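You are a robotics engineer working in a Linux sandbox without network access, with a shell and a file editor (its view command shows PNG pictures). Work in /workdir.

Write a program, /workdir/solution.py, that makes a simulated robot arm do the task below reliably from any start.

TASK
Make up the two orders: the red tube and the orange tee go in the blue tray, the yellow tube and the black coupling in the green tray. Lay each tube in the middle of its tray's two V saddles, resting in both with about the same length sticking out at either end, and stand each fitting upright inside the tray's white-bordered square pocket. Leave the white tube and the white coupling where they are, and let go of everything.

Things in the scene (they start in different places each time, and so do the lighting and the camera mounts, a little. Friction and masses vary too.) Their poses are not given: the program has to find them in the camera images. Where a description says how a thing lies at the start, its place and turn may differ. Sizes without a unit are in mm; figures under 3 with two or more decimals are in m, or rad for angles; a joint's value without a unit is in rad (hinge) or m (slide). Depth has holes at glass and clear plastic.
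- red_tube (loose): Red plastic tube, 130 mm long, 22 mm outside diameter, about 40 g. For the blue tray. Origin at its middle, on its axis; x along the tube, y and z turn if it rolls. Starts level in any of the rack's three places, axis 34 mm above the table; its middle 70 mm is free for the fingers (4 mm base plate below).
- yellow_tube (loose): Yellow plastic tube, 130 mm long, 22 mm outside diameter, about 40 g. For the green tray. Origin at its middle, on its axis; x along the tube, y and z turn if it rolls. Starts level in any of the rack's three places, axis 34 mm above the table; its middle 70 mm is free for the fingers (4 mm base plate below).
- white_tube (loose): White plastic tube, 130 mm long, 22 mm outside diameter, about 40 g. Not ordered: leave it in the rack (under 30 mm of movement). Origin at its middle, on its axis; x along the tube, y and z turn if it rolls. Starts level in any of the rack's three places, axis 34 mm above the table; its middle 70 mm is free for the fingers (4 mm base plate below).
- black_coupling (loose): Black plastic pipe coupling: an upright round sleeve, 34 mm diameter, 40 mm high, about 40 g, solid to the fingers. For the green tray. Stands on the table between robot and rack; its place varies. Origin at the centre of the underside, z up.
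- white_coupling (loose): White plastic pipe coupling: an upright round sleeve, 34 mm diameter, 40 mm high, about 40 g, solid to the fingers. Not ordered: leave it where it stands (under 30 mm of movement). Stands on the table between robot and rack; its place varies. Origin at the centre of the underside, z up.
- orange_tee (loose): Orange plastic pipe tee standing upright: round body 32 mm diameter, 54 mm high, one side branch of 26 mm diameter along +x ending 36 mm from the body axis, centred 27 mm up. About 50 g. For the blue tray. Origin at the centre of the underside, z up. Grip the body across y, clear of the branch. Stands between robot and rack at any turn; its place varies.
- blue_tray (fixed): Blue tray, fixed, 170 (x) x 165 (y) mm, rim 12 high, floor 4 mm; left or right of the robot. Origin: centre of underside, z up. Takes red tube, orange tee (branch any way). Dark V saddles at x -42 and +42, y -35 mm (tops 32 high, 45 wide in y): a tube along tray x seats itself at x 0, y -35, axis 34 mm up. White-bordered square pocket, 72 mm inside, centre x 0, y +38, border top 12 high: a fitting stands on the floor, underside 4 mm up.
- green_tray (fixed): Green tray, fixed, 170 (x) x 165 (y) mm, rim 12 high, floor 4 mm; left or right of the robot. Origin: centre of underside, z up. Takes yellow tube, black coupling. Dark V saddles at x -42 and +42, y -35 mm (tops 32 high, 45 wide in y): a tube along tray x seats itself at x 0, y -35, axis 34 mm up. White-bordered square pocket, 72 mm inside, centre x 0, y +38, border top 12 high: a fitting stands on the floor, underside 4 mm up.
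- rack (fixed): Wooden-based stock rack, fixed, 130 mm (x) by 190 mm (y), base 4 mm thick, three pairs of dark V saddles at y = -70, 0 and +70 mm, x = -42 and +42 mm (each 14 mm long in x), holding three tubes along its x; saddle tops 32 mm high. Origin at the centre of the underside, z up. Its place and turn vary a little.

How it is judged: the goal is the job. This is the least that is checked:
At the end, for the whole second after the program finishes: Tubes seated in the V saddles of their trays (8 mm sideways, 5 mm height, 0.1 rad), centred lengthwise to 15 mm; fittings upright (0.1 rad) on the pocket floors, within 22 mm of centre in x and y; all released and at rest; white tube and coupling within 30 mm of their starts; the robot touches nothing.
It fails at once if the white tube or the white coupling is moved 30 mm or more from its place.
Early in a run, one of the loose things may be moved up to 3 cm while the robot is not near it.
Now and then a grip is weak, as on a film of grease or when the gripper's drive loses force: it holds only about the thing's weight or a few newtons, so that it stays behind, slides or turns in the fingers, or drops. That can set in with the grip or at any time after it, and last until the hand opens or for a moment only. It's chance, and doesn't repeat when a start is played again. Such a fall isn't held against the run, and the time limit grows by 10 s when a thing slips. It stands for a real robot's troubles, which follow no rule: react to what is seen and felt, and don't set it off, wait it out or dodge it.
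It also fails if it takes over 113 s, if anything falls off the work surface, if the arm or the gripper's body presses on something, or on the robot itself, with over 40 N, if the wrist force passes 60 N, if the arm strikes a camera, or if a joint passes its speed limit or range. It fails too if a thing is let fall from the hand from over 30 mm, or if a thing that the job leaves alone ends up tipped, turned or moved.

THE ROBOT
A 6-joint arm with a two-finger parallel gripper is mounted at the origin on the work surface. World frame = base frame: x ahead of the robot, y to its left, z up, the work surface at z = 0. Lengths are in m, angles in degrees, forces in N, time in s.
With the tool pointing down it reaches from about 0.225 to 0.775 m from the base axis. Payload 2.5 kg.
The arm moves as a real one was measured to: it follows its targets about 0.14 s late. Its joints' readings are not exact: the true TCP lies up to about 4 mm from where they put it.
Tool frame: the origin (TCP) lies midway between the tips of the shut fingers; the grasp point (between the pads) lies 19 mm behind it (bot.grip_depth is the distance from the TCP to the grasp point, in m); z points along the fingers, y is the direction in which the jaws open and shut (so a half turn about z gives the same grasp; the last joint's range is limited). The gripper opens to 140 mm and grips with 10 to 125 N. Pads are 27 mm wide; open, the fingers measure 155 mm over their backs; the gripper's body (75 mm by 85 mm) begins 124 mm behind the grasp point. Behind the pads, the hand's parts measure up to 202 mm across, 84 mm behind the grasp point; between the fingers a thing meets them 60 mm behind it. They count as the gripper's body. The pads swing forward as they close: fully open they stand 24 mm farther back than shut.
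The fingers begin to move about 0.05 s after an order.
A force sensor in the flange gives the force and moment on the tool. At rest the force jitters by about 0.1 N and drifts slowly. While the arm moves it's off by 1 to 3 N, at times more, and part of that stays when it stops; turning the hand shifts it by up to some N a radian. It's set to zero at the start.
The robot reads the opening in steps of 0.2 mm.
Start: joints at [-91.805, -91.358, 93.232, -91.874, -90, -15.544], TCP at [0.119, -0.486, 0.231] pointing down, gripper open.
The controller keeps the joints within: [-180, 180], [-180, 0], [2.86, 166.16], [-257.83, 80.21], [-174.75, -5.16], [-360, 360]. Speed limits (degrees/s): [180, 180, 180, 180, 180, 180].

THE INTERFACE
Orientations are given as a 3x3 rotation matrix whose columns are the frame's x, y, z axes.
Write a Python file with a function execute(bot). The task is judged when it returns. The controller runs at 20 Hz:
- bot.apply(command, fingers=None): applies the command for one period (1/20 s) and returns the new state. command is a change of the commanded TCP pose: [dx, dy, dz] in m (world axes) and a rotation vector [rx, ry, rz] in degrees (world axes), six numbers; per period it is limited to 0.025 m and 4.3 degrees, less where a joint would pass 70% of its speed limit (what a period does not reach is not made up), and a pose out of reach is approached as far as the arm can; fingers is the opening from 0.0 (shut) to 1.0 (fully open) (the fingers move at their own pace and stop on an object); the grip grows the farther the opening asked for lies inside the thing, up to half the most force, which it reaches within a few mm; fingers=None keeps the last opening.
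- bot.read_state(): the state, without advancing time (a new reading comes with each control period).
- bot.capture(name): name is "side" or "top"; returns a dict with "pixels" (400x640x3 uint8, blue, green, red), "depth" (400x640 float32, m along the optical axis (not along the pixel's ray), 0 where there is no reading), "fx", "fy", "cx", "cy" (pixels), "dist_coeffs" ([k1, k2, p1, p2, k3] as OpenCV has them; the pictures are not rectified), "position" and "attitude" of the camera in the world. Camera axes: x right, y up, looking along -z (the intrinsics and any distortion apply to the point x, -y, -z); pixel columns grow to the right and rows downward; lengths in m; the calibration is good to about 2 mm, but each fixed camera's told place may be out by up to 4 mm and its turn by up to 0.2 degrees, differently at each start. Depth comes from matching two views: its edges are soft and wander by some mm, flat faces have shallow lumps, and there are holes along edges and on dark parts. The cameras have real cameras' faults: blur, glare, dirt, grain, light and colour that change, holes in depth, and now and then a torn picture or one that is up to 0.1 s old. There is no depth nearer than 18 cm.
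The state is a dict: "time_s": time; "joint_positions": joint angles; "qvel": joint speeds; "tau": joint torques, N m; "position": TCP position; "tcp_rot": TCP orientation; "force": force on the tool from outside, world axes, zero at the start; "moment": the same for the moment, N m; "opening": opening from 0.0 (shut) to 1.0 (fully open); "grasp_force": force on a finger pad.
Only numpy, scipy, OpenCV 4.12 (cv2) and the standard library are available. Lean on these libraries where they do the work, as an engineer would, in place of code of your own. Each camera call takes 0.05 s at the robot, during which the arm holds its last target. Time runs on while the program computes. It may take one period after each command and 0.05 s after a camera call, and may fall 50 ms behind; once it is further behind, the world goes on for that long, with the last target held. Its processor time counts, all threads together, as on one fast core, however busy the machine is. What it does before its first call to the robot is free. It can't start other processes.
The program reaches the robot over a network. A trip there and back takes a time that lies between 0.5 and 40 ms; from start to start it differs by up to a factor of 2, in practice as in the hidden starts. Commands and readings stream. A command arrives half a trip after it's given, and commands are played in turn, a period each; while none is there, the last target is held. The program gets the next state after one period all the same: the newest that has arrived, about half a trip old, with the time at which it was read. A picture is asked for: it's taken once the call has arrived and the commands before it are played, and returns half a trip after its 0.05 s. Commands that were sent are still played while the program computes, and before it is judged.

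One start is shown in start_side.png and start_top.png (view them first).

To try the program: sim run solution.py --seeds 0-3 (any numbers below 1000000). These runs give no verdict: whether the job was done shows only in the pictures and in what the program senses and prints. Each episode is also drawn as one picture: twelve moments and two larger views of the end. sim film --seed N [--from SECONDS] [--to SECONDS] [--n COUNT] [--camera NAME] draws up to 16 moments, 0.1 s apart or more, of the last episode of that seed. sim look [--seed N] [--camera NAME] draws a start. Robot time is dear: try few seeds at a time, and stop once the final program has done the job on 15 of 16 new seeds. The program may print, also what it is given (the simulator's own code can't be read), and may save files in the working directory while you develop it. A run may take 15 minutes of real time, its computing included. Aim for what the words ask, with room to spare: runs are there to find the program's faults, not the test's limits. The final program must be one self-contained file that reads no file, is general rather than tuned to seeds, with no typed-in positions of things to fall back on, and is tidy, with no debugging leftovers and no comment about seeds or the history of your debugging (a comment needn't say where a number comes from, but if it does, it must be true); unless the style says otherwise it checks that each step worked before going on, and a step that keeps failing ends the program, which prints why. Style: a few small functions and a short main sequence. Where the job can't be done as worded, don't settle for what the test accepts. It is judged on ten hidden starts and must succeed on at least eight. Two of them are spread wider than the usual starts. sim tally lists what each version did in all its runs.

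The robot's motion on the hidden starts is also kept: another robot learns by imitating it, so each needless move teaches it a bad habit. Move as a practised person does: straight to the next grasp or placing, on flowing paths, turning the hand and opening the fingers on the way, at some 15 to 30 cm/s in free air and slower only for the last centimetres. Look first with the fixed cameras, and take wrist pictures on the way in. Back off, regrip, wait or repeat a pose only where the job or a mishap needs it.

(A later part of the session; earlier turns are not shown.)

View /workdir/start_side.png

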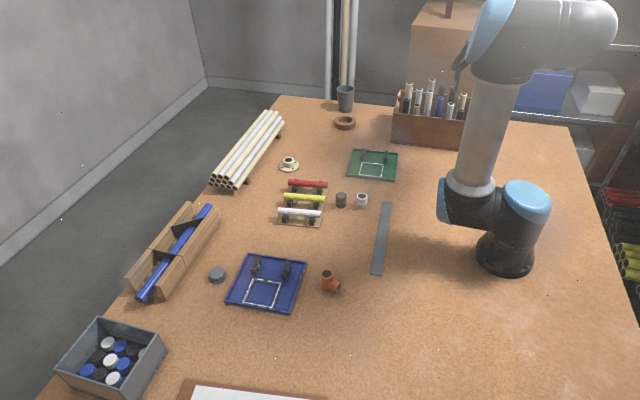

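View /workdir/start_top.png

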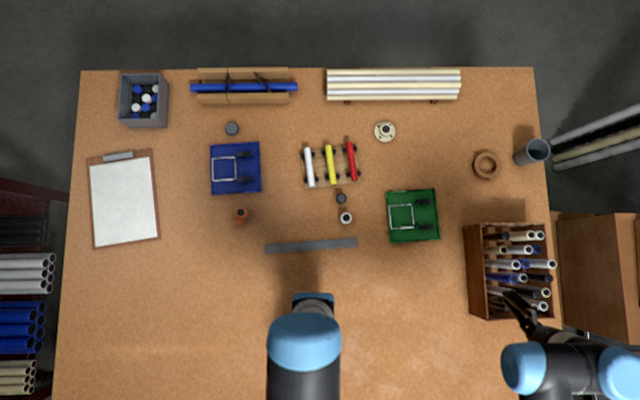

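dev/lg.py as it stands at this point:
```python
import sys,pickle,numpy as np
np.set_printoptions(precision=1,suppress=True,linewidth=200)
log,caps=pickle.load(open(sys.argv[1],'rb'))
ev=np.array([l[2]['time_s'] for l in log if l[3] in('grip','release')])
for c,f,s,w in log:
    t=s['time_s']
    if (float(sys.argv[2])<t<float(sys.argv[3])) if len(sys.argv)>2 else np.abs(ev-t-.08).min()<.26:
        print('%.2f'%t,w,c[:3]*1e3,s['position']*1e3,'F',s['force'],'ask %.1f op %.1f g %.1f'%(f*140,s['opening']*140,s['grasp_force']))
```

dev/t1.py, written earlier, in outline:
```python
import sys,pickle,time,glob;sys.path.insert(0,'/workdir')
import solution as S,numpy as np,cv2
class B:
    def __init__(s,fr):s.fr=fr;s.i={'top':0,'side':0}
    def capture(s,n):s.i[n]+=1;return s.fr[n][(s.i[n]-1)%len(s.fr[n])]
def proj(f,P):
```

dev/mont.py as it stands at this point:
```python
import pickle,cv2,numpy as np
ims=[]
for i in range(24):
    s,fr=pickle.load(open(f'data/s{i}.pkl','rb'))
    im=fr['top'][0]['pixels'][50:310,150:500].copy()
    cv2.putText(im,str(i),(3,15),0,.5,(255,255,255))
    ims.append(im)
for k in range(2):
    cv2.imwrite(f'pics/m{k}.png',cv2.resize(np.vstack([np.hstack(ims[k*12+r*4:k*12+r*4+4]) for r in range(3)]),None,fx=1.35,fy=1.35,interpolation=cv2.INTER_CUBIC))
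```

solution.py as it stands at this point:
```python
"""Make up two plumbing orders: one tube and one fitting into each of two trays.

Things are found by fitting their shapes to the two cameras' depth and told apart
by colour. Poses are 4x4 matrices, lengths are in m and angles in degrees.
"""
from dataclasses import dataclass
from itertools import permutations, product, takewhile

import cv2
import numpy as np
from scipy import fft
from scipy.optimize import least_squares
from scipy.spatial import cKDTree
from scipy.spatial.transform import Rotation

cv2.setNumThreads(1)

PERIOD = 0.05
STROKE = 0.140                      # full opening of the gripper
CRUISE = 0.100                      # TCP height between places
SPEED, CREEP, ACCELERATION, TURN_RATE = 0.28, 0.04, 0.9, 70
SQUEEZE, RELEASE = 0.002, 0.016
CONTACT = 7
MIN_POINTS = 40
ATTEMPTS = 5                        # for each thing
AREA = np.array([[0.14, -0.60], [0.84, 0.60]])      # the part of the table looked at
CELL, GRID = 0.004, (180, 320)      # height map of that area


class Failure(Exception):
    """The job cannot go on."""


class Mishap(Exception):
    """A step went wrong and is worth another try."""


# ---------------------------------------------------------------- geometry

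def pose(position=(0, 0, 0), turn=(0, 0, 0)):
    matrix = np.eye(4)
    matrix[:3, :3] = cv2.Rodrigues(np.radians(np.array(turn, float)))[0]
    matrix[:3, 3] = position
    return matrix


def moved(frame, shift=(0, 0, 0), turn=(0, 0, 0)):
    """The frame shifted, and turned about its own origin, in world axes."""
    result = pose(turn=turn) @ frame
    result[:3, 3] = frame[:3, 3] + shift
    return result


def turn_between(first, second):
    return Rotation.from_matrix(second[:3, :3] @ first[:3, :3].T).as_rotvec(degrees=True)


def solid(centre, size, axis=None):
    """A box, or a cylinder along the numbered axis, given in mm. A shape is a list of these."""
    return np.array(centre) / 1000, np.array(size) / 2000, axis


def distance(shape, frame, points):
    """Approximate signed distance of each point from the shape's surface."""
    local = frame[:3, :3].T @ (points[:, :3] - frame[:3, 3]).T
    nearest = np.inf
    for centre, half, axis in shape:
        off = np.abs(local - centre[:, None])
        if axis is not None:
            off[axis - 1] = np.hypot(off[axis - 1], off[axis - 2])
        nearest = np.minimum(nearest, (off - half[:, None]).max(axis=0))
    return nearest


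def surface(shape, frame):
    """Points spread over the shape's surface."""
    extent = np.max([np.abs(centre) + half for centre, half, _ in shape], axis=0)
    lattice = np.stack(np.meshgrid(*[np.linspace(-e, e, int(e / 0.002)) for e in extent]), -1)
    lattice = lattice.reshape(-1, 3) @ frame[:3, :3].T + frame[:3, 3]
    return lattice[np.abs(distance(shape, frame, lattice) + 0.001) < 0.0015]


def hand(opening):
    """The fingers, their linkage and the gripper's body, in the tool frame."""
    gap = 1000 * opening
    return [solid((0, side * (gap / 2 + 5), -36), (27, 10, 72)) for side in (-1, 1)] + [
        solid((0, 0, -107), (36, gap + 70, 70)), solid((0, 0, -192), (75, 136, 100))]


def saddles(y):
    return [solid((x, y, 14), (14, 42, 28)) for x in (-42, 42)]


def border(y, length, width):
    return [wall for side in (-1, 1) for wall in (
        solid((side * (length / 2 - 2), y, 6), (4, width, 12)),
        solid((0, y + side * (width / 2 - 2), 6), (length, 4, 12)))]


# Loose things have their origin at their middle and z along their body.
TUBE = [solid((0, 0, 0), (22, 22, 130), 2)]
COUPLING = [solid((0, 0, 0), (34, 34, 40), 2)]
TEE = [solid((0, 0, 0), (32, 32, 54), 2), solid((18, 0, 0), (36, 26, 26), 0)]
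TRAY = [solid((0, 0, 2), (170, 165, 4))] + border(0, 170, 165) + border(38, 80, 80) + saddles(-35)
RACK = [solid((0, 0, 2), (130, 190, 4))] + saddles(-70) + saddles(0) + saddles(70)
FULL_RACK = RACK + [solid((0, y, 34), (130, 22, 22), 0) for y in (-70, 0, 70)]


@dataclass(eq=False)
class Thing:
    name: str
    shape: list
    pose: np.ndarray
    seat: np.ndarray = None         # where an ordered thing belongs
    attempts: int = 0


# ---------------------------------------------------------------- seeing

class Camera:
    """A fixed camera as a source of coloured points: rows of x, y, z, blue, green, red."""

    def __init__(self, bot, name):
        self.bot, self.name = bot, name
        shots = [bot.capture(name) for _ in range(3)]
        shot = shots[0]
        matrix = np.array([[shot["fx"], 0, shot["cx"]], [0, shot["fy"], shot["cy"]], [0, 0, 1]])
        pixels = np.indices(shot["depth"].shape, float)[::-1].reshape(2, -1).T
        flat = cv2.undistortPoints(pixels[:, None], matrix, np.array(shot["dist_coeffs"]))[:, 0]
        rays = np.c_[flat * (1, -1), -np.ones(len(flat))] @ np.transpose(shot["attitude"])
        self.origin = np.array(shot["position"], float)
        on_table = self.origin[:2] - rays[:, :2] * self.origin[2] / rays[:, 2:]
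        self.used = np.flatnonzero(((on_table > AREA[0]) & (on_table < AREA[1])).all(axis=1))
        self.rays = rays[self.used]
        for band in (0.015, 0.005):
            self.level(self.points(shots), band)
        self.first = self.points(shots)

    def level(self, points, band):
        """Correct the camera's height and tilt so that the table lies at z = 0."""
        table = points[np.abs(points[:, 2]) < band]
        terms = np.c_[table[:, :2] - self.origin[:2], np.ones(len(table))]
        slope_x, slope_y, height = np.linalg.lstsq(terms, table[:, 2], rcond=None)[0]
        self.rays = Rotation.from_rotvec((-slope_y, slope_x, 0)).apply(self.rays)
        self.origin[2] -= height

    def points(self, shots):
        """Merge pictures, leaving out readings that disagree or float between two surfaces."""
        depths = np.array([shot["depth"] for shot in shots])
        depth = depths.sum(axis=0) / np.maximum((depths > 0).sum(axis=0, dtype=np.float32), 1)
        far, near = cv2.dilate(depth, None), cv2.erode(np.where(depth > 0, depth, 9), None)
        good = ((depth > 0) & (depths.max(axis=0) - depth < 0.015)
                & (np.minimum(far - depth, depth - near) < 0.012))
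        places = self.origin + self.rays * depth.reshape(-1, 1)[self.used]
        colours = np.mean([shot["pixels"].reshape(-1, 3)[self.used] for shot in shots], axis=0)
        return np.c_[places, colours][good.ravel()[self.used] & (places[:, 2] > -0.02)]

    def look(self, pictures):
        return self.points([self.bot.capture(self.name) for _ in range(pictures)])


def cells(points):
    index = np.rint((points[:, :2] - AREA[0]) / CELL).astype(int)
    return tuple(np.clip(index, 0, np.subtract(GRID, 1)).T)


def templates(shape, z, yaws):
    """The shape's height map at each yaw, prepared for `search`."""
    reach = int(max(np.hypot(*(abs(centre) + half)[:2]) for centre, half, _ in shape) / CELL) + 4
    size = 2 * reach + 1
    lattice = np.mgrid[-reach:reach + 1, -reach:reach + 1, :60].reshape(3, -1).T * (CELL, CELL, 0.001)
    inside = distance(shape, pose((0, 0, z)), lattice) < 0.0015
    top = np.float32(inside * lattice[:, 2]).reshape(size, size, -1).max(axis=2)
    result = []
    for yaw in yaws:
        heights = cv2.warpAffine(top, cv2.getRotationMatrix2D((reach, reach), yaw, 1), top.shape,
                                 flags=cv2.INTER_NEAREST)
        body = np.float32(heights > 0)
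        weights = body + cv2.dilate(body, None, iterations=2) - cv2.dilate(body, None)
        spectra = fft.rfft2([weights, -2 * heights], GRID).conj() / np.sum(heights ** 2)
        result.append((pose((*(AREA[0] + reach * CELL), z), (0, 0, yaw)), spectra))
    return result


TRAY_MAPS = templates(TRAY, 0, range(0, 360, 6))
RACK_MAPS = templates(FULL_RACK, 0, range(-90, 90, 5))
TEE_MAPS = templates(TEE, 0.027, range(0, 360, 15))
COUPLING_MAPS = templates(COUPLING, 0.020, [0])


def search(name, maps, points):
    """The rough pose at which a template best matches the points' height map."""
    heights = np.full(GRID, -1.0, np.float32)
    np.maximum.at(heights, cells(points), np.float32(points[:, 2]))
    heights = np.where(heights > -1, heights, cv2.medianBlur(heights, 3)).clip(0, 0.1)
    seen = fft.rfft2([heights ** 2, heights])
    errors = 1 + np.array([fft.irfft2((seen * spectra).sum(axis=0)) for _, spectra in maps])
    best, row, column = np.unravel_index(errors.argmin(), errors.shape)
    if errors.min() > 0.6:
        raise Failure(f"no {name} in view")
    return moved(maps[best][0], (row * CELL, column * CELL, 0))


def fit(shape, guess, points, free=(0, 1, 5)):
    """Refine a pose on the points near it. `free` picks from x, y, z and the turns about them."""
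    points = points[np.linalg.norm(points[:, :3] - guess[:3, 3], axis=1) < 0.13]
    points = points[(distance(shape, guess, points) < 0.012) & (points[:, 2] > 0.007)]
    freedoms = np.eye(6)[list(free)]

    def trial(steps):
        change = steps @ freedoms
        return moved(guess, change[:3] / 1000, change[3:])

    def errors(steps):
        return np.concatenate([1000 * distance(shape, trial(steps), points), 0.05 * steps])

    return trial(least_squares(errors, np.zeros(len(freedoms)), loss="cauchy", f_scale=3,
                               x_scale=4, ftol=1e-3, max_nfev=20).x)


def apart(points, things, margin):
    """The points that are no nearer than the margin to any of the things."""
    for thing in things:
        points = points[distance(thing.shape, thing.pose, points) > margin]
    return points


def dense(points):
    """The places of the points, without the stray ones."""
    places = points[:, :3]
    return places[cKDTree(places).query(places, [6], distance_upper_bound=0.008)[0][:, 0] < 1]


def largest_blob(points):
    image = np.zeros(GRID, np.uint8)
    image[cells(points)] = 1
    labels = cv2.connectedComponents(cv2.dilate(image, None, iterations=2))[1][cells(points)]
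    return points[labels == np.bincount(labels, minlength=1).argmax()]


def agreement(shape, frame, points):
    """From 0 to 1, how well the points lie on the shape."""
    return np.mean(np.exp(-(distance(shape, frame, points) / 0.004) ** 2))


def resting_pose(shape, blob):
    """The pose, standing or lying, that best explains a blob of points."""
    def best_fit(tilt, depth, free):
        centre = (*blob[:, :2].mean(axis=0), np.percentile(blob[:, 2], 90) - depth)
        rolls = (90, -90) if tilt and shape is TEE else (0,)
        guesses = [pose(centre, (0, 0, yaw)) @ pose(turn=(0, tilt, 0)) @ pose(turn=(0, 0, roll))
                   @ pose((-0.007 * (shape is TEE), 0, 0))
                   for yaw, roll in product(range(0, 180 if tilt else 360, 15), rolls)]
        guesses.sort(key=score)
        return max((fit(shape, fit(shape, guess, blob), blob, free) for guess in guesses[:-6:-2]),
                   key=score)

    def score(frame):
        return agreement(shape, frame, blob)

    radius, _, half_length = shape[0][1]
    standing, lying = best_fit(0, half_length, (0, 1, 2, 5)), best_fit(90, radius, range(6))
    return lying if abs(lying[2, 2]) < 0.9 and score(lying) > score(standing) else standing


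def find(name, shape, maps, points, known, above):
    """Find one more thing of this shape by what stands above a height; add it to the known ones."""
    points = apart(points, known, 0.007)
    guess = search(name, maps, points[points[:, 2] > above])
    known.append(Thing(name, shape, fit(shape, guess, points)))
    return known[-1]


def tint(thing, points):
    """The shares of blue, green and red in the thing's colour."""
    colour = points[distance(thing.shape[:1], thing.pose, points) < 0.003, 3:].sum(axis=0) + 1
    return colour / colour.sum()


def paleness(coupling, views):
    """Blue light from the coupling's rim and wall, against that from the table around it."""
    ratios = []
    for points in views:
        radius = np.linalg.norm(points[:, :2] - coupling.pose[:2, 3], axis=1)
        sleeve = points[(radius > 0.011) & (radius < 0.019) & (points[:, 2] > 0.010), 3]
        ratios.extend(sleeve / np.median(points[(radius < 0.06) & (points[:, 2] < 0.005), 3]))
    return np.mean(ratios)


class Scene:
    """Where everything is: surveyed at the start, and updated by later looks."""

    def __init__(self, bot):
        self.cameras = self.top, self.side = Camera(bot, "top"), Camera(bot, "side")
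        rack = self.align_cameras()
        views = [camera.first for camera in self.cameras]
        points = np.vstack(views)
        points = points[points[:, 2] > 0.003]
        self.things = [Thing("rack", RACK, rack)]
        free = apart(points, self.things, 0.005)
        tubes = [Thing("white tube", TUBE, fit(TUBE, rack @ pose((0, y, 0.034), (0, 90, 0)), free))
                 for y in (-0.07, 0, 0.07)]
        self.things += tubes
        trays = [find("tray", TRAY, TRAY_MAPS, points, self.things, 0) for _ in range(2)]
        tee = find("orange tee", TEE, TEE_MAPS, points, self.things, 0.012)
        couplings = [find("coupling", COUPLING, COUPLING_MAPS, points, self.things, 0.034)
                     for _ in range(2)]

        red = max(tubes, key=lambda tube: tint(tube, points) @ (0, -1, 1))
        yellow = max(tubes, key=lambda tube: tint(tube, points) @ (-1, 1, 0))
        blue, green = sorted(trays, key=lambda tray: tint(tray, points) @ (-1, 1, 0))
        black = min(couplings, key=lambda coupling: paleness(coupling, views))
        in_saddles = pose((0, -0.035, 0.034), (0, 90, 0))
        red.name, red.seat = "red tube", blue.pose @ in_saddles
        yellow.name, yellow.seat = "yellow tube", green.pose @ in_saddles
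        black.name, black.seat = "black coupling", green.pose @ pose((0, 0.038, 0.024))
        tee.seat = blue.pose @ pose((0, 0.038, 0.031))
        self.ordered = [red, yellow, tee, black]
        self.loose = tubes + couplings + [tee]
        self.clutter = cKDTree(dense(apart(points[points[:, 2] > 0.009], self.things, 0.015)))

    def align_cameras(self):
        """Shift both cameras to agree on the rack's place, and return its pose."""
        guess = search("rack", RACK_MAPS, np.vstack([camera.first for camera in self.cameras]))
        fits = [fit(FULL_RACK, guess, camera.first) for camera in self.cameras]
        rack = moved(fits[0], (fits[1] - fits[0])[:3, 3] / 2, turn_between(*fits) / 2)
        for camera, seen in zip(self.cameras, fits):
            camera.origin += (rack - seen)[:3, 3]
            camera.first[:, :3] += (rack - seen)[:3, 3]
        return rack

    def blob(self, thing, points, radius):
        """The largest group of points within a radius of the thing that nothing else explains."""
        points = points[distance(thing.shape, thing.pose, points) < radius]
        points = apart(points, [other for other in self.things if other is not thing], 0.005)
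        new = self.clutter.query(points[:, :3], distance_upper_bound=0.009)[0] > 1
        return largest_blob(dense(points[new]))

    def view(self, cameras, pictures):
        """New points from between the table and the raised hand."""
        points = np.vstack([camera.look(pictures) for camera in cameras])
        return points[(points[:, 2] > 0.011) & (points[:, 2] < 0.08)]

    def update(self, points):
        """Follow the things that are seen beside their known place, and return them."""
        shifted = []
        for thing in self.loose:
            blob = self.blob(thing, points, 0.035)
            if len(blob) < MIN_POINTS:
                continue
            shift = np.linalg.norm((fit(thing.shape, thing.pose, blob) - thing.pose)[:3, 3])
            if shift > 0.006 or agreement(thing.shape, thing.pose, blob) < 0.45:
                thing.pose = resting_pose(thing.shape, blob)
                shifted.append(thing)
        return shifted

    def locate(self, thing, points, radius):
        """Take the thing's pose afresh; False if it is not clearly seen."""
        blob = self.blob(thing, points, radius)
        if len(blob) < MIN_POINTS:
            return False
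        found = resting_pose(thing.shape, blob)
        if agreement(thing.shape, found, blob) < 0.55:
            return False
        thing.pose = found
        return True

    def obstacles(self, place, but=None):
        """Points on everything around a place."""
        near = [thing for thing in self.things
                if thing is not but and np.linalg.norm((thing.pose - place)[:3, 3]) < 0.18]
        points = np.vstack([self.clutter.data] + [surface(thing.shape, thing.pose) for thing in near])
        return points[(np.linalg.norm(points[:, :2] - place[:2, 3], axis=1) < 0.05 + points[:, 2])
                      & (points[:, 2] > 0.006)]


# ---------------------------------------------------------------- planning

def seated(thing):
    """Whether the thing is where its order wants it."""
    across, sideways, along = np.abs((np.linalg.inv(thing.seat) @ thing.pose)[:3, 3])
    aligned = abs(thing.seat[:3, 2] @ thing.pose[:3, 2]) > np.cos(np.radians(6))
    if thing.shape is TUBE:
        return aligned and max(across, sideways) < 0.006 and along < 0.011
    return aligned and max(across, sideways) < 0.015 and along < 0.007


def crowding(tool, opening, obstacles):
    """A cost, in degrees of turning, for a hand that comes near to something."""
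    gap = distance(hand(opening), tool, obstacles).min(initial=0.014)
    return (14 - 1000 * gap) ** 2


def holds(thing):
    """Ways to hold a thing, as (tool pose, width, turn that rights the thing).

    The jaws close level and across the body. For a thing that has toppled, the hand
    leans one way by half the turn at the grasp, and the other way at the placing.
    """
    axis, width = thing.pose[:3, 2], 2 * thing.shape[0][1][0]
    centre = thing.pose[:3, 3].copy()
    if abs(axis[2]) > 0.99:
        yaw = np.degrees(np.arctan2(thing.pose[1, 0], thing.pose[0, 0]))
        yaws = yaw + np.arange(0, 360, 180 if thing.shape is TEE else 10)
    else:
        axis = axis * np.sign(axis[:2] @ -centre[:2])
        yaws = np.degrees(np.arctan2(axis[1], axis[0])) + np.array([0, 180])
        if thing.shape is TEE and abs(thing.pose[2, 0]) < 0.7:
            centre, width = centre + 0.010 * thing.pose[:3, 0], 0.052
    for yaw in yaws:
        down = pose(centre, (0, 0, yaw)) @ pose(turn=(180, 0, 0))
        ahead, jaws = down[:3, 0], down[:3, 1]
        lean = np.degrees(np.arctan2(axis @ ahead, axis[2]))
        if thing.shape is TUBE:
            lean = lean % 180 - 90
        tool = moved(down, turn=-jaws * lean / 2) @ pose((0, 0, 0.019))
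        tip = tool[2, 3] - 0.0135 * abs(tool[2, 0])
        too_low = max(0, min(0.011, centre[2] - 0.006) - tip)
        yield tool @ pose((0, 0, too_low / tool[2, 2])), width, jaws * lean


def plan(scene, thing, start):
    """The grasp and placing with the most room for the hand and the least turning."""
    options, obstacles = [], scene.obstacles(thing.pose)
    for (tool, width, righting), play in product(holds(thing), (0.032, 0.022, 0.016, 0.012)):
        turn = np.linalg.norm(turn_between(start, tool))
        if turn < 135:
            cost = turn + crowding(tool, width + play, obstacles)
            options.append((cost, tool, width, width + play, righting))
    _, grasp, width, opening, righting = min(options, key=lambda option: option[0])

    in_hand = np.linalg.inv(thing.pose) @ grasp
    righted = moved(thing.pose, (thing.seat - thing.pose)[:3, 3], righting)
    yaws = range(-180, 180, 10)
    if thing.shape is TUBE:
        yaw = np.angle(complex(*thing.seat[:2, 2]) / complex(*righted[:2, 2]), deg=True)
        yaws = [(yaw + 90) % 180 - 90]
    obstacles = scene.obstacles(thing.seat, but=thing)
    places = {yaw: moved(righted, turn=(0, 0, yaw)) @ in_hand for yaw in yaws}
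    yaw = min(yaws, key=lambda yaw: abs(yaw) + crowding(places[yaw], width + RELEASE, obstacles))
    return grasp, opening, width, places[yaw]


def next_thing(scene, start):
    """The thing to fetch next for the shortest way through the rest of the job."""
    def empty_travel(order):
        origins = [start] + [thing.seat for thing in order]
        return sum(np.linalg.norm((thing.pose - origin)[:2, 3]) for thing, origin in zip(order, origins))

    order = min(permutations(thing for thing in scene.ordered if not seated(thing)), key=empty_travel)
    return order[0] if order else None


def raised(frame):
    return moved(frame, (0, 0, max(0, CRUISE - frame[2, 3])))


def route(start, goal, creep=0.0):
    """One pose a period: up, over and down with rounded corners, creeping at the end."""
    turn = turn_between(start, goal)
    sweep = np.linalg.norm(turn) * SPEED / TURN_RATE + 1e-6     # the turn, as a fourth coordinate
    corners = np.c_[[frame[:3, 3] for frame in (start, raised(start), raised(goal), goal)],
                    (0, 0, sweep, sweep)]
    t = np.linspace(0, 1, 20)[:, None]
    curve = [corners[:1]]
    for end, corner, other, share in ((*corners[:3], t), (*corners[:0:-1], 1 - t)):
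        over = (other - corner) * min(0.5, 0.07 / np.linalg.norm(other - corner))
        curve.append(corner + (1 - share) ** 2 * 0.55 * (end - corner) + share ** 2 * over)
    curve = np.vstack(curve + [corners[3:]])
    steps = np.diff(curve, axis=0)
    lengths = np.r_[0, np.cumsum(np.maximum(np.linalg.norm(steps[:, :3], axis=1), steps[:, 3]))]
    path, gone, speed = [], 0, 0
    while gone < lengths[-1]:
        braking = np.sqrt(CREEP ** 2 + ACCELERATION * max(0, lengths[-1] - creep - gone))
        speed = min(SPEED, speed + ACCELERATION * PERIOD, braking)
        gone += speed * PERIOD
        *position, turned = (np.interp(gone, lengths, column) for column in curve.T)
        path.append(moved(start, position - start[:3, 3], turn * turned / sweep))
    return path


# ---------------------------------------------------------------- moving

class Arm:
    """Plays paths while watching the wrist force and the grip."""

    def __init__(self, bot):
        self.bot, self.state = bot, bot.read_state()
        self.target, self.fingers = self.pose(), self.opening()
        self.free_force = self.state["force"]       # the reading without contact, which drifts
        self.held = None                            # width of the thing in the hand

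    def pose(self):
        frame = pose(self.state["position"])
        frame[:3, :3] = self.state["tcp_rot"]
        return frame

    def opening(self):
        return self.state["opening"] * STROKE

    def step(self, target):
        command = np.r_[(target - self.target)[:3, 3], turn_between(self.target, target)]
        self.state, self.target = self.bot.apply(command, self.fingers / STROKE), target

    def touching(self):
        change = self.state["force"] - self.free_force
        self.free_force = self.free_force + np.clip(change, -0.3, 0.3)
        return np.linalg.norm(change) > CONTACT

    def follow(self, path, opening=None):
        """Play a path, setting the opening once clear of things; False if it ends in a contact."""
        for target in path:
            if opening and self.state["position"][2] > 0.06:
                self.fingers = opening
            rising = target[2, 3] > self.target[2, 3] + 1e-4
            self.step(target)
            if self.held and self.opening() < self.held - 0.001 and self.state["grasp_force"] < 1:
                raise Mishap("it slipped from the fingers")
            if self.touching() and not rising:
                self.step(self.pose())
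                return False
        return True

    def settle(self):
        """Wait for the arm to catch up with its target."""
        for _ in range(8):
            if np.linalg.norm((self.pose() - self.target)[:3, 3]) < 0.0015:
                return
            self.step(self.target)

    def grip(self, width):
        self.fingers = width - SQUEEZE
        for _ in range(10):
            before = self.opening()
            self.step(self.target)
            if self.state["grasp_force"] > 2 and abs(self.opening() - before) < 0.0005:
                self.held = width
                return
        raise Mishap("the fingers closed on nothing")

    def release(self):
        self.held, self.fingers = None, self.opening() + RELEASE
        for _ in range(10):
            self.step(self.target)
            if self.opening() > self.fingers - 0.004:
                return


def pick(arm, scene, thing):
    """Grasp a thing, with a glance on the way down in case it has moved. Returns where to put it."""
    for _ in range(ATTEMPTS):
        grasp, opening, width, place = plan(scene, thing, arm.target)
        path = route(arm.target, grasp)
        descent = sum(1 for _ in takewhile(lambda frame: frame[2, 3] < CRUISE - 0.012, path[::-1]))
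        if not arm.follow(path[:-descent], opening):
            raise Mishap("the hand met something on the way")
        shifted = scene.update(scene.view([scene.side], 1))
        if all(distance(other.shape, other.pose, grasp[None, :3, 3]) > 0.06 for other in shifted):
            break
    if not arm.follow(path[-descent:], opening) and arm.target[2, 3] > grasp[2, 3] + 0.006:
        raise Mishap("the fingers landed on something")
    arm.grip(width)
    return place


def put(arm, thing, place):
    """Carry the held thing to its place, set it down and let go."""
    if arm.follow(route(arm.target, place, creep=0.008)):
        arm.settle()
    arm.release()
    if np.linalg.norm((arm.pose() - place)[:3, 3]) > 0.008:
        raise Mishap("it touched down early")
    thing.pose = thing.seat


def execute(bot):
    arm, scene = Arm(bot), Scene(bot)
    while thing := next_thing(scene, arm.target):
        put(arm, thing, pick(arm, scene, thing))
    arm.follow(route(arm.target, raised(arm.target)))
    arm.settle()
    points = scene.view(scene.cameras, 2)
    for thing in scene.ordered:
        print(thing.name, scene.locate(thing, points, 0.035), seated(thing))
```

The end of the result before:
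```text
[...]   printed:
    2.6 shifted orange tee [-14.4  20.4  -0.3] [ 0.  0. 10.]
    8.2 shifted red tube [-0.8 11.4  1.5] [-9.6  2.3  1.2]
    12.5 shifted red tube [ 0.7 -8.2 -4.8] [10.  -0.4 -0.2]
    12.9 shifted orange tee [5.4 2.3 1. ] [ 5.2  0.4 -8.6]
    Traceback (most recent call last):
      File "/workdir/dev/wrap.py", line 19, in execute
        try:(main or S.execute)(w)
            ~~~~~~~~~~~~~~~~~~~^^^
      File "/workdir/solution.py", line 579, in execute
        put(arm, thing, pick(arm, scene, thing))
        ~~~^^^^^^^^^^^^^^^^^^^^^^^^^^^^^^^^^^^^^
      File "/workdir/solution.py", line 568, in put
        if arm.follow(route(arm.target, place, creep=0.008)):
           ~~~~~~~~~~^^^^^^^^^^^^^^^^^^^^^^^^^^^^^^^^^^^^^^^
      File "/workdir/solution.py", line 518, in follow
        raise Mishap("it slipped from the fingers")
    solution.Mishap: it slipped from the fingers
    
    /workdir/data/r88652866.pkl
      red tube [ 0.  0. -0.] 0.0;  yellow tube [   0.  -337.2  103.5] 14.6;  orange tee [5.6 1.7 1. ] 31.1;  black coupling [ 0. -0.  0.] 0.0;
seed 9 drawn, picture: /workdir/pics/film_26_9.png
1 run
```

```bash
cd /workdir; python3 dev/lg.py data/r88652866.pkl
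```

View /workdir/pics/film_26_9.png

```text
2.98 follow [ 0.   0.  -8.8] [ 493.7 -118.9   64.1] F [0.2 0.2 0.3] ask 66.0 op 66.0 g 0.0
3.02 follow [ 0.   0.  -7.6] [ 495.  -117.4   53.8] F [ 0.   0.5 -0. ] ask 66.0 op 66.0 g 0.0
3.08 follow [ 0.   0.  -6.4] [ 495.7 -116.6   44.2] F [-0.4 -0.7 -0.7] ask 66.0 op 66.0 g 0.0
3.12 follow [ 0.   0.  -5.2] [ 495.9 -116.2   35.6] F [-0.1  0.2 -0.6] ask 66.0 op 66.0 g 0.0
3.17 follow [ 0.   0.  -3.9] [ 496.  -116.    28.2] F [ 0.3  0.3 -0.8] ask 66.0 op 66.0 g 0.0
3.23 follow [ 0.  0. -1.] [ 496.  -115.9   22. ] F [-0.  -0.2 -0.8] ask 66.0 op 66.0 g 0.0
3.27 grip [0. 0. 0.] [ 496.  -115.8   17.1] F [-0.5  0.1 -1.5] ask 32.0 op 66.0 g 0.0
3.33 grip [0. 0. 0.] [ 495.9 -115.8   14.1] F [-0.7 -0.5 -1.2] ask 32.0 op 60.0 g 0.0
3.38 grip [0. 0. 0.] [ 496.  -115.8   12.5] F [-0.3 -0.7 -0.8] ask 32.0 op 47.9 g 0.0
3.42 grip [0. 0. 0.] [ 496.  -115.8   11.7] F [-0.  -0.1 -0.4] ask 32.0 op 35.3 g 0.0
3.48 grip [0. 0. 0.] [ 496.1 -115.9   11.6] F [-6.3  2.4 13.3] ask 32.0 op 32.9 g 22.1
3.52 grip [0. 0. 0.] [ 496.2 -115.9   11.6] F [-6.6  2.1 14.1] ask 32.0 op 32.9 g 22.3
3.58 follow [0.  0.  2.3] [ 496.2 -115.9   11.6] F [-7.   2.6 14.1] ask 32.0 op 32.9 g 22.3
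3.62 follow [0.  0.  4.5] [ 496.1 -115.8   11.7] F [-0.9  0.1  0.1] ask 32.0 op 32.9 g 21.6
3.67 follow [0.  0.  6.8] [ 496.  -115.8   12.7] F [-0.1 -0.7 -1.9] ask 32.0 op 32.7 g 21.8
6.22 follow [ 0.  0. -2.] [491.  405.   28.4] F [ 0.2 -0.2 -1.1] ask 32.0 op 32.7 g 21.8
6.28 follow [ 0.  0. -2.] [491.  405.   24.7] F [-0.1 -0.8 -1.4] ask 32.0 op 32.7 g 21.8
6.33 follow [ 0.  0. -2.] [491.  405.1  21.9] F [-0.5 -0.5 -0.9] ask 32.0 op 32.7 g 21.8
6.38 follow [ 0.   0.  -0.3] [491.1 405.2  19.5] F [ 0.1 -0.4 -0.9] ask 32.0 op 32.7 g 21.8
6.42 settle [0. 0. 0.] [491.1 405.1  17.5] F [-0.  -0.2 -0.8] ask 32.0 op 32.7 g 21.8
6.47 settle [0. 0. 0.] [491.  405.1  16.2] F [-0.8 -1.   4.4] ask 32.0 op 32.7 g 22.3
6.53 release [0. 0. 0.] [491.1 405.1  16. ] F [-5.9 -4.6 13.7] ask 48.7 op 32.9 g 22.9
6.58 release [0. 0. 0.] [491.2 405.2  15.7] F [ 0.5  0.4 -0.4] ask 48.7 op 38.7 g 0.0
6.62 release [0. 0. 0.] [491.2 405.2  15.3] F [-0.3  0.  -0.2] ask 48.7 op 48.1 g 0.0
6.67 follow [0.  0.  2.3] [491.1 405.2  15.1] F [ 0.2 -0.3 -0.2] ask 48.7 op 48.6 g 0.0
6.72 follow [0.  0.  4.5] [491.1 405.1  15.3] F [-0.2 -0.3 -0.9] ask 48.7 op 48.8 g 0.0
6.78 follow [0.  0.  6.8] [491.  405.1  16.5] F [-0.2 -0.3 -1.6] ask 48.7 op 48.8 g 0.0
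8.54 follow [ 0.   0.  -9.4] [465.2  45.6  67.7] F [-1.  -1.5  1.3] ask 64.0 op 64.0 g 0.0
8.59 follow [ 0.   0.  -8.2] [464.8  42.8  57.7] F [-1.1  0.4  0.3] ask 64.0 op 64.0 g 0.0
8.64 follow [ 0.   0.  -6.9] [464.6  41.3  48. ] F [-0.4  0.4 -0.8] ask 64.0 op 64.0 g 0.0
8.69 follow [ 0.   0.  -5.7] [464.4  40.6  39.1] F [-0.1  0.8 -0.6] ask 64.0 op 64.0 g 0.0
8.74 follow [ 0.   0.  -4.4] [464.2  40.3  31.2] F [-0.5  0.9 -0.4] ask 64.0 op 64.0 g 0.0
8.79 follow [ 0.   0.  -2.5] [464.1  40.1  24.5] F [-0.7  0.8 -0.2] ask 64.0 op 64.0 g 0.0
8.84 grip [0. 0. 0.] [464.   40.1  19. ] F [ 0.5  0.7 -1. ] ask 30.0 op 64.0 g 0.0
8.89 grip [0. 0. 0.] [463.9  40.   15.2] F [ 1.   0.7 -1. ] ask 30.0 op 58.2 g 0.0
8.94 grip [0. 0. 0.] [463.9  40.   13.1] F [-0.   0.5 -1.1] ask 30.0 op 45.8 g 0.0
8.99 grip [0. 0. 0.] [464.  40.  12.] F [ 0.5  0.3 -0.7] ask 30.0 op 33.3 g 0.0
9.04 grip [0. 0. 0.] [464.1  39.9  11.8] F [-8.8  1.  19.4] ask 30.0 op 31.0 g 26.4
9.09 grip [0. 0. 0.] [464.1  39.9  11.7] F [-10.1   1.4  20.9] ask 30.0 op 31.0 g 26.6
9.14 follow [0.  0.  2.3] [464.2  39.9  11.7] F [-10.8   1.5  22.2] ask 30.0 op 31.0 g 26.6
9.19 follow [0.  0.  4.5] [464.1  40.   11.9] F [-4.5  0.8  5.9] ask 30.0 op 31.0 g 26.0
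9.24 follow [0.  0.  6.7] [463.9  40.   12.8] F [ 0.1  0.4 -1.8] ask 30.0 op 31.0 g 26.1
11.09 follow [ 0.  0. -2.] [ 617.8 -241.4   27.3] F [-0.5  0.8 -0.5] ask 30.0 op 31.0 g 26.0
11.14 follow [ 0.  0. -2.] [ 617.8 -241.5   24. ] F [-0.8  0.7 -0.4] ask 30.0 op 31.0 g 26.0
11.19 follow [ 0.   0.  -1.8] [ 617.9 -241.5   21.4] F [ 0.   0.3 -0.2] ask 30.0 op 31.0 g 26.0
11.24 settle [0. 0. 0.] [ 618.  -241.6   19.1] F [ 0.4 -0.  -0.7] ask 30.0 op 31.0 g 26.0
11.29 settle [0. 0. 0.] [ 617.9 -241.5   17.3] F [-0.2  0.1 -0.4] ask 30.0 op 31.0 g 26.0
11.34 settle [0. 0. 0.] [ 618.  -241.6   16.4] F [-5.3  3.4 11.6] ask 30.0 op 31.0 g 27.0
11.39 release [0. 0. 0.] [ 618.  -241.6   16.4] F [-6.6  3.7 14.8] ask 47.0 op 31.0 g 27.0
11.44 release [0. 0. 0.] [ 618.2 -241.7   16.1] F [0.4 0.3 0.4] ask 47.0 op 36.8 g 0.0
11.49 release [0. 0. 0.] [ 618.1 -241.6   15.6] F [-0.4  0.4  0.2] ask 47.0 op 46.4 g 0.0
11.54 follow [0.  0.  2.3] [ 618.  -241.6   15.4] F [0.1 0.2 0.3] ask 47.0 op 46.9 g 0.0
11.59 follow [0.  0.  4.5] [ 617.9 -241.5   15.5] F [-0.4  0.1 -1. ] ask 47.0 op 47.1 g 0.0
11.64 follow [0.  0.  6.8] [ 617.9 -241.5   16.8] F [-0.6  0.2 -1.5] ask 47.0 op 47.1 g 0.0
13.22 follow [ 0.   0.  -9.5] [666.9 -48.2  70.7] F [-1.3  0.9 -0.2] ask 54.0 op 54.0 g 0.0
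13.28 follow [ 0.   0.  -8.3] [667.  -47.8  60. ] F [-0.7  1.9 -0. ] ask 54.0 op 54.0 g 0.0
13.32 follow [ 0.   0.  -7.1] [667.  -47.6  49.9] F [-1.2  1.8  0.1] ask 54.0 op 54.0 g 0.0
13.38 follow [ 0.   0.  -5.8] [667.  -47.5  40.7] F [-1.3  1.5 -0.7] ask 54.0 op 54.0 g 0.0
13.43 follow [ 0.   0.  -4.6] [666.9 -47.5  32.7] F [-1.5  2.4 -0.1] ask 54.0 op 54.0 g 0.0
13.47 follow [ 0.   0.  -2.9] [666.9 -47.4  25.8] F [-2.   2.8 -0.8] ask 54.0 op 54.0 g 0.0
13.53 grip [0. 0. 0.] [666.8 -47.4  20.2] F [-0.9  2.5 -0.8] ask 20.0 op 54.0 g 0.0
13.57 grip [0. 0. 0.] [666.7 -47.4  16.1] F [-1.4  2.6 -1.9] ask 20.0 op 48.1 g 0.0
13.62 grip [0. 0. 0.] [666.7 -47.4  13.8] F [-1.2  2.4 -0.7] ask 20.0 op 35.9 g 0.0
13.68 grip [0. 0. 0.] [666.8 -47.8  12.7] F [ -5.7 -20.8  11.5] ask 20.0 op 23.6 g 11.7
13.72 grip [0. 0. 0.] [667.  -48.9  13. ] F [-9.5 -4.4 15.3] ask 20.0 op 20.9 g 22.6
13.78 grip [0. 0. 0.] [667.  -48.8  13. ] F [-9.6 -4.4 15.5] ask 20.0 op 20.9 g 22.9
13.82 follow [0.  0.  2.3] [667.  -48.8  13. ] F [-10.1  -4.6  15.3] ask 20.0 op 20.9 g 22.9
13.88 follow [0.  0.  4.5] [666.9 -48.8  13.2] F [-6.6 -5.   7.3] ask 20.0 op 20.9 g 22.5
13.93 follow [0.  0.  6.8] [666.9 -48.3  14. ] F [-0.8  1.7 -2.2] ask 20.0 op 20.8 g 22.2
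15.57 follow [ 0.  0. -2.] [ 626.7 -313.9   28.3] F [-1.1  2.9 -0.9] ask 20.0 op 20.8 g 22.2
15.62 follow [ 0.  0. -2.] [ 626.7 -313.9   24.7] F [-1.3  2.4 -0.4] ask 20.0 op 20.8 g 22.2
15.68 follow [ 0.  0. -2.] [ 626.8 -313.9   21.8] F [-1.1  3.  -0.8] ask 20.0 op 20.8 g 22.2
15.72 follow [ 0.   0.  -0.3] [ 626.9 -314.    19.5] F [-1.3  2.5 -0.3] ask 20.0 op 20.8 g 22.2
15.78 settle [0. 0. 0.] [ 626.8 -314.    17.5] F [-1.8  2.9 -0.5] ask 20.0 op 20.8 g 22.2
15.82 settle [0. 0. 0.] [ 626.8 -314.    16.2] F [-1.2  2.6 -0.1] ask 20.0 op 20.8 g 22.2
15.88 release [0. 0. 0.] [ 626.8 -314.    15.5] F [-0.8  2.5 -0.5] ask 36.8 op 20.8 g 22.2
15.93 release [0. 0. 0.] [ 626.8 -314.    15.2] F [-1.1  2.7  0. ] ask 36.8 op 26.7 g 0.0
15.97 release [0. 0. 0.] [ 626.9 -314.    15.1] F [-1.   2.7 -0. ] ask 36.8 op 36.1 g 0.0
16.02 follow [0.  0.  2.2] [ 626.9 -314.    15. ] F [-1.2  2.5  0.3] ask 36.8 op 36.7 g 0.0
16.07 follow [0.  0.  4.5] [ 626.8 -314.    15.3] F [-1.5  2.5 -0.1] ask 36.8 op 36.8 g 0.0
16.12 follow [0.  0.  6.7] [ 626.7 -313.9   16.5] F [-1.2  2.9 -1.2] ask 36.8 op 36.8 g 0.0
16.89 follow [-0.   0.  -9.6] [ 623.5 -237.1   73.8] F [-2.1  2.5  0.7] ask 74.0 op 74.1 g 0.0
16.94 follow [ 0.   0.  -8.4] [ 623.1 -234.    63.5] F [-1.8  2.7 -0.9] ask 74.0 op 74.1 g 0.0
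16.99 follow [ 0.   0.  -7.2] [ 622.9 -232.3   53.7] F [-2.3  1.5 -0.7] ask 74.0 op 74.1 g 0.0
17.04 follow [ 0.  0. -6.] [ 622.8 -231.5   44.6] F [-2.3  1.8 -0.9] ask 74.0 op 74.1 g 0.0
17.09 follow [ 0.   0.  -4.7] [ 622.7 -231.    36.5] F [-1.5  1.5 -0.7] ask 74.0 op 74.1 g 0.0
17.14 follow [ 0.   0.  -3.4] [ 622.6 -230.8   29.4] F [-1.5  2.1 -0.4] ask 74.0 op 74.1 g 0.0
17.19 grip [0. 0. 0.] [ 622.6 -230.7   23.6] F [-2.1  3.  -0.1] ask 50.0 op 74.1 g 0.0
17.24 grip [0. 0. 0.] [ 622.5 -230.6   19.4] F [-1.3  2.3 -1.3] ask 50.0 op 68.1 g 0.0
17.29 grip [0. 0. 0.] [ 622.5 -230.6   16.9] F [-1.1  1.7 -0.6] ask 50.0 op 55.7 g 0.0
17.34 grip [0. 0. 0.] [ 622.9 -230.9   16.4] F [-12.7   5.7  21.8] ask 50.0 op 51.2 g 32.1
17.39 grip [0. 0. 0.] [ 623.1 -231.    16.4] F [-12.6   6.   22.2] ask 50.0 op 51.2 g 32.5
17.44 follow [0.  0.  2.3] [ 623.2 -231.    16.4] F [-12.5   6.3  23.4] ask 50.0 op 51.2 g 32.5
17.49 follow [0.  0.  4.5] [ 623.1 -231.    16.5] F [-8.1  4.7 14.7] ask 50.0 op 51.2 g 32.3
17.54 follow [0.  0.  6.8] [ 622.7 -230.7   17. ] F [-1.6  1.9 -1. ] ask 50.0 op 50.1 g 0.1
```

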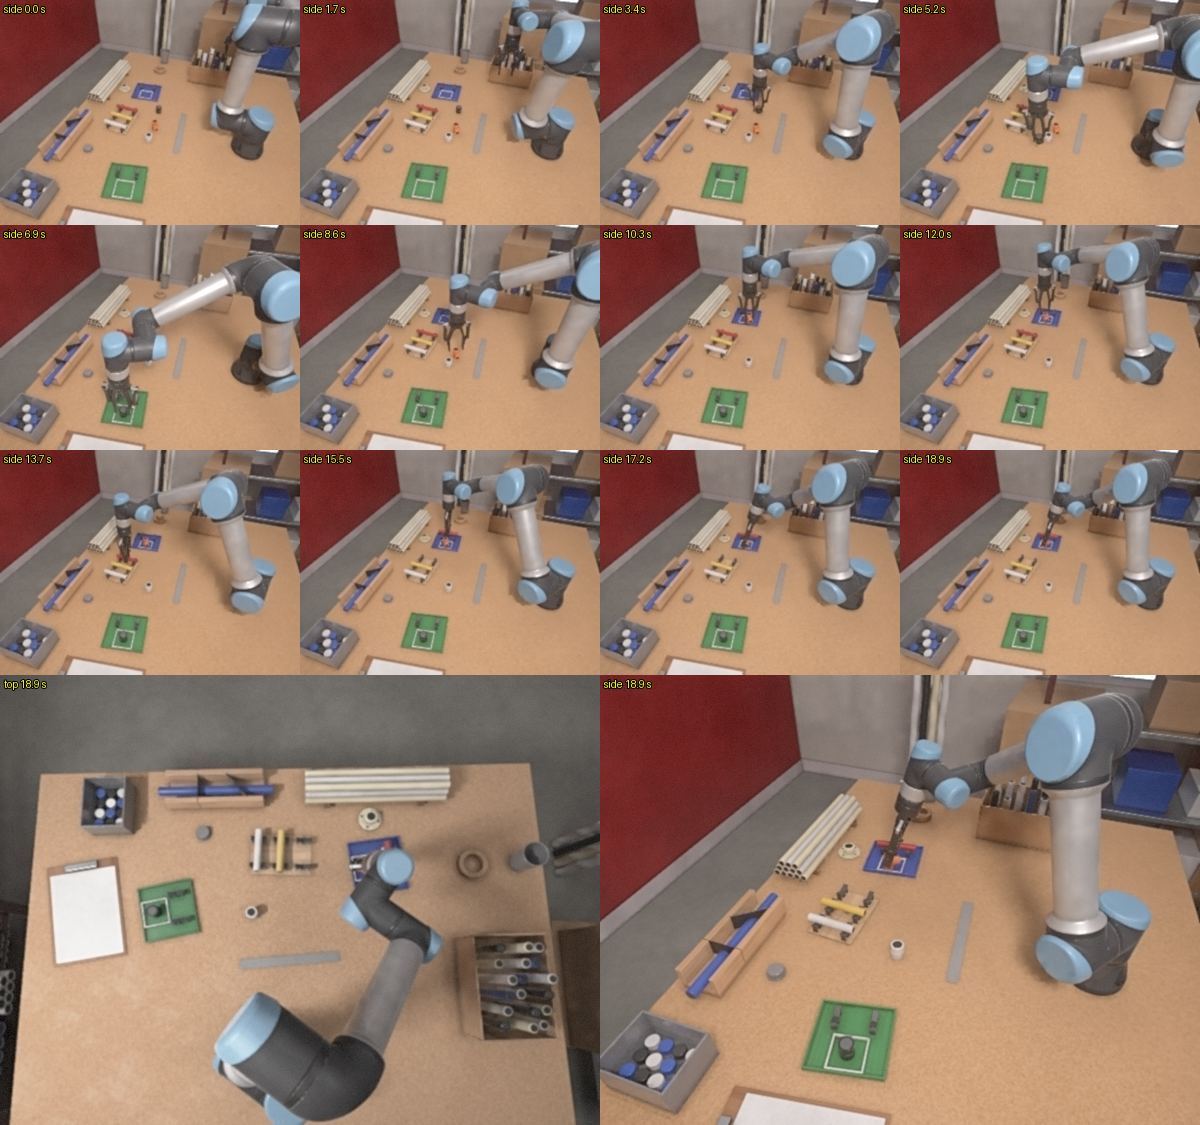

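```bash
cd /workdir; python3 - <<'E'
import re
s=open('solution.py').read()
def sub(start,end,new):
    global s
    i=s.index(start);j=s.index(end,i);s=s[:i]+new+s[j:]
s=s.replace('''"""A fixed camera as a source of coloured points: rows of x, y, z, blue, green, red."""''','''"""A fixed camera as a source of points: rows of place (3), colour (3) and ray (3)."""''')
s=s.replace('np.c_[places, colours][good','np.c_[places, colours, self.rays][good').replace('< 0.003, 3:].sum','< 0.003, 3:6].sum')
sub('def fit(','def apart(','''def around(frame, points, radius):
    return points[np.hypot(*(points[:, :2] - frame[:2, 3]).T) < radius]


def air(points):
    """Places that the rays crossed on their way to the points, and so known to be empty."""
    rises = np.arange(0.010, 0.07, 0.007)[:, None, None]
    return (points[:, :3] + rises * points[:, 6:] / points[:, 8:]).reshape(-1, 3)


def fit(shape, guess, points, empty=np.empty((0, 3)), free=(0, 1, 5)):
    """Move a shape onto the points near it and out of the empty places.

    `free` picks what may change from x, y, z and the turns about them.
    """
    points = points[(distance(shape, guess, points) < 0.012) & (points[:, 2] > 0.007), :3]
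    places = np.vstack([points, empty[distance(shape, guess, empty) < 0.005]])
    freedoms = np.eye(6)[list(free)]

    def trial(steps):
        change = steps @ freedoms
        return moved(guess, change[:3] / 1000, change[3:])

    def errors(steps):
        on, off = np.split(1000 * distance(shape, trial(steps), places), [len(points)])
        return np.concatenate([on, np.minimum(off, 0), 0.05 * steps])

    return trial(least_squares(errors, np.zeros(len(freedoms)), loss="cauchy", f_scale=3,
                               x_scale=4, ftol=1e-3, max_nfev=20).x)


''')
sub('def agreement(','def find(name','''def agreement(shape, frame, points, empty):
    """Up to 1: how well the points lie on the shape, less the empty places inside it."""
    on = np.exp(-(distance(shape, frame, points) / 0.005) ** 2).sum()
    return (on - np.sum(distance(shape, frame, empty) < -0.002)) / len(points)


def resting_pose(shape, blob, empty, tilts):
    """The pose that best explains a blob of points, standing (tilt 0) or lying (tilt 90)."""
    def score(frame):
        return agreement(shape, frame, blob, empty)

    radius, _, half_length = shape[0][1]
    fits = []
    for tilt in tilts:
        height = np.percentile(blob[:, 2], 85) - (radius if tilt else half_length)
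        centre = (*blob[:, :2].mean(axis=0), height)
        attitude = pose(turn=(tilt, 0, 0)) @ pose((-0.007 * (shape is TEE), 0, 0))
        yaws = range(0, 360 if shape is TEE else 180 if tilt else 1, 15)
        guesses = sorted((pose(centre, (0, 0, yaw)) @ attitude for yaw in yaws), key=score)
        fits += [fit(shape, guess, blob, empty, (0, 1, 2, 5)) for guess in guesses[:-8:-3]]
    level = max(fits, key=score)
    leaning = fit(shape, level, blob, empty, range(6))
    return leaning if score(leaning) > score(level) + 0.1 else level


''')
s=s.replace('fit(shape, guess, points)))\n    return known','fit(shape, guess, around(guess, points, 0.13))))\n    return known').replace('fit(FULL_RACK, guess, camera.first)','fit(FULL_RACK, guess, around(guess, camera.first, 0.13))')
sub('    def blob(self','    def obstacles(','''    def vacated(self, thing, points):
        """Whether the camera sees through the place where the thing should be."""
        empty = air(around(thing.pose, points, 0.12))
        return np.sum(distance(thing.shape, thing.pose, empty) < -0.004)

    def locate(self, thing, points, radius, tilts=(0, 90)):
        """Find the thing again, in what nothing else explains; False if it is not clearly seen."""
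        new = points[(points[:, 2] > 0.011) & (points[:, 2] < 0.08)]
        new = new[distance(thing.shape, thing.pose, new) < radius]
        new = apart(new, [other for other in self.things if other is not thing], 0.005)
        new = dense(new[self.clutter.query(new[:, :3], distance_upper_bound=0.009)[0] > 1])
        blob = largest_blob(new)
        if len(blob) < MIN_POINTS:
            return False
        empty = air(around(pose(blob.mean(axis=0)), points, 0.15))
        empty = empty[(np.abs(empty - blob.mean(axis=0)) < np.ptp(blob, axis=0) * 0.5 + 0.02).all(axis=1)]
        found = resting_pose(thing.shape, blob, empty, tilts)
        self.dbg = len(blob), agreement(thing.shape, found, blob, empty)
        if agreement(thing.shape, found, blob, empty) < 0.4:
            return False
        thing.pose = found
        return True

''')
s=s.replace('''def cells(''','''def look(cameras, pictures):
    return np.vstack([camera.look(pictures) for camera in cameras])


def cells(''')
open('solution.py','w').write(s)
E
cat > dev/t3.py <<'E'
from t1 import *
from collections import defaultdict
rng=np.random.default_rng(0);R=defaultdict(list)
for i in range(24):
    s,fr=pickle.load(open(f'data/s{i}.pkl','rb'));sc=S.Scene(B(fr))
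    for k in range(2):
        P=sc.side.look(1)
        for t in sc.ordered:
            n=t.name.split()[1];p0=t.pose;a=rng.uniform(0,6.28);u=np.array([np.cos(a),np.sin(a),0]) if n!='tube' else p0[:3,2]*rng.choice([-1,1])
            for d in(0,8,12,20):
                t.pose=S.moved(p0,u*d/1e3);R[n,'vac',d].append(sc.vacated(t,P))
            for tl in(((90,) if n=='tube' else (0,)),(0,90)):
                t.pose=S.moved(p0,u*.03);t0=time.process_time();ok=sc.locate(t,P,.04,tl);m=len(tl)
                R[n,'ms',m].append((time.process_time()-t0)*1e3);R[n,'n',m].append(sc.dbg[0]);R[n,'agree',m].append(sc.dbg[1]*100)
                R[n,'err',m].append(np.linalg.norm((t.pose-p0)[:2,3])*1e3);R[n,'dz',m].append((t.pose-p0)[2,3]*1e3)
                R[n,'axis',m].append(np.degrees(np.arccos(min(1,abs(t.pose[:3,2]@p0[:3,2])))))
                if n=='tee':R[n,'yaw',m].append(np.degrees(np.arccos(min(1,t.pose[:3,0]@p0[:3,0]))))
            t.pose=p0
for k in sorted(R):print(k,np.percentile(R[k],[0,5,50,95,100]))
E
OMP_NUM_THREADS=1 python3 dev/t3.py
```

```text
('coupling', 'agree', 1) [75.  77.1 84.3 89.  89.7]
('coupling', 'agree', 2) [75.  78.  84.9 89.  89.7]
('coupling', 'axis', 1) [0. 0. 0. 0. 0.]
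('coupling', 'axis', 2) [ 0.  0.  0. 90. 90.]
('coupling', 'dz', 1) [-3.2 -2.7 -0.4  1.9  3.2]
('coupling', 'dz', 2) [-3.2 -2.7 -0.1  4.8  7.6]
('coupling', 'err', 1) [ 0.2  0.6  1.7  7.2 30. ]
('coupling', 'err', 2) [ 0.2  0.6  2.   9.6 30. ]
('coupling', 'ms', 1) [ 1.1  8.5 10.8 13.1 17.6]
('coupling', 'ms', 2) [ 0.8 17.8 22.7 31.1 33.3]
('coupling', 'n', 1) [ 55.   61.8 108.  174.4 188. ]
('coupling', 'n', 2) [ 55.   61.8 108.  174.4 188. ]
('coupling', 'vac', 0) [0. 0. 0. 0. 0.]
('coupling', 'vac', 8) [ 0.   0.   1.5 15.  23. ]
('coupling', 'vac', 12) [ 0.   0.  14.  53.3 74. ]
('coupling', 'vac', 20) [  2.    5.3  60.  160.7 180. ]
('tee', 'agree', 1) [42.  72.7 82.6 88.4 88.7]
('tee', 'agree', 2) [42.  67.2 82.6 88.4 88.7]
('tee', 'axis', 1) [ 0.   0.   0.   4.2 41. ]
('tee', 'axis', 2) [ 0.   0.   0.   4.2 89.3]
('tee', 'dz', 1) [-3.  -2.  -0.3  2.1  4.5]
('tee', 'dz', 2) [-3.  -2.  -0.3  2.1  8.6]
('tee', 'err', 1) [ 0.1  0.5  1.6  4.8 10.6]
('tee', 'err', 2) [0.1 0.5 1.6 4.8 9.9]
('tee', 'ms', 1) [19.9 21.6 28.9 34.7 38.9]
('tee', 'ms', 2) [36.8 42.1 57.9 73.9 79.6]
('tee', 'n', 1) [ 87.   95.4 156.  245.5 257. ]
('tee', 'n', 2) [ 87.   95.4 156.  245.5 257. ]
('tee', 'vac', 0) [0. 0. 0. 0. 1.]
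('tee', 'vac', 8) [ 0.   0.   1.5 23.4 37. ]
('tee', 'vac', 12) [  0.    0.   17.5  72.4 121. ]
('tee', 'vac', 20) [  4.   19.   82.5 207.9 341. ]
('tee', 'yaw', 1) [  0.    0.8   3.8  97.7 139.7]
('tee', 'yaw', 2) [  0.    0.8   3.8  37.6 130.2]
('tube', 'agree', 1) [62.7 69.5 77.  83.5 85.2]
('tube', 'agree', 2) [62.7 69.5 77.  83.5 85.2]
('tube', 'axis', 1) [0.  0.2 1.  3.5 4.3]
('tube', 'axis', 2) [0.  0.2 1.  3.5 4.3]
('tube', 'dz', 1) [-4.7 -3.2 -1.1  1.3  2.1]
('tube', 'dz', 2) [-4.7 -3.2 -1.1  1.3  2.1]
('tube', 'err', 1) [0.5 0.7 2.3 6.1 6.8]
('tube', 'err', 2) [0.5 0.7 2.3 6.1 6.8]
('tube', 'ms', 1) [13.2 18.1 23.8 29.5 30.3]
('tube', 'ms', 2) [15.1 20.7 26.5 31.9 33.8]
('tube', 'n', 1) [105.  122.8 200.  283.5 359. ]
('tube', 'n', 2) [105.  122.8 200.  283.5 359. ]
('tube', 'vac', 0) [0. 0. 0. 0. 2.]
('tube', 'vac', 8) [0.  0.  0.  3.2 5. ]
('tube', 'vac', 12) [ 0.  0.  3. 11. 17.]
('tube', 'vac', 20) [ 3.   8.  16.5 25.5 40. ]
```

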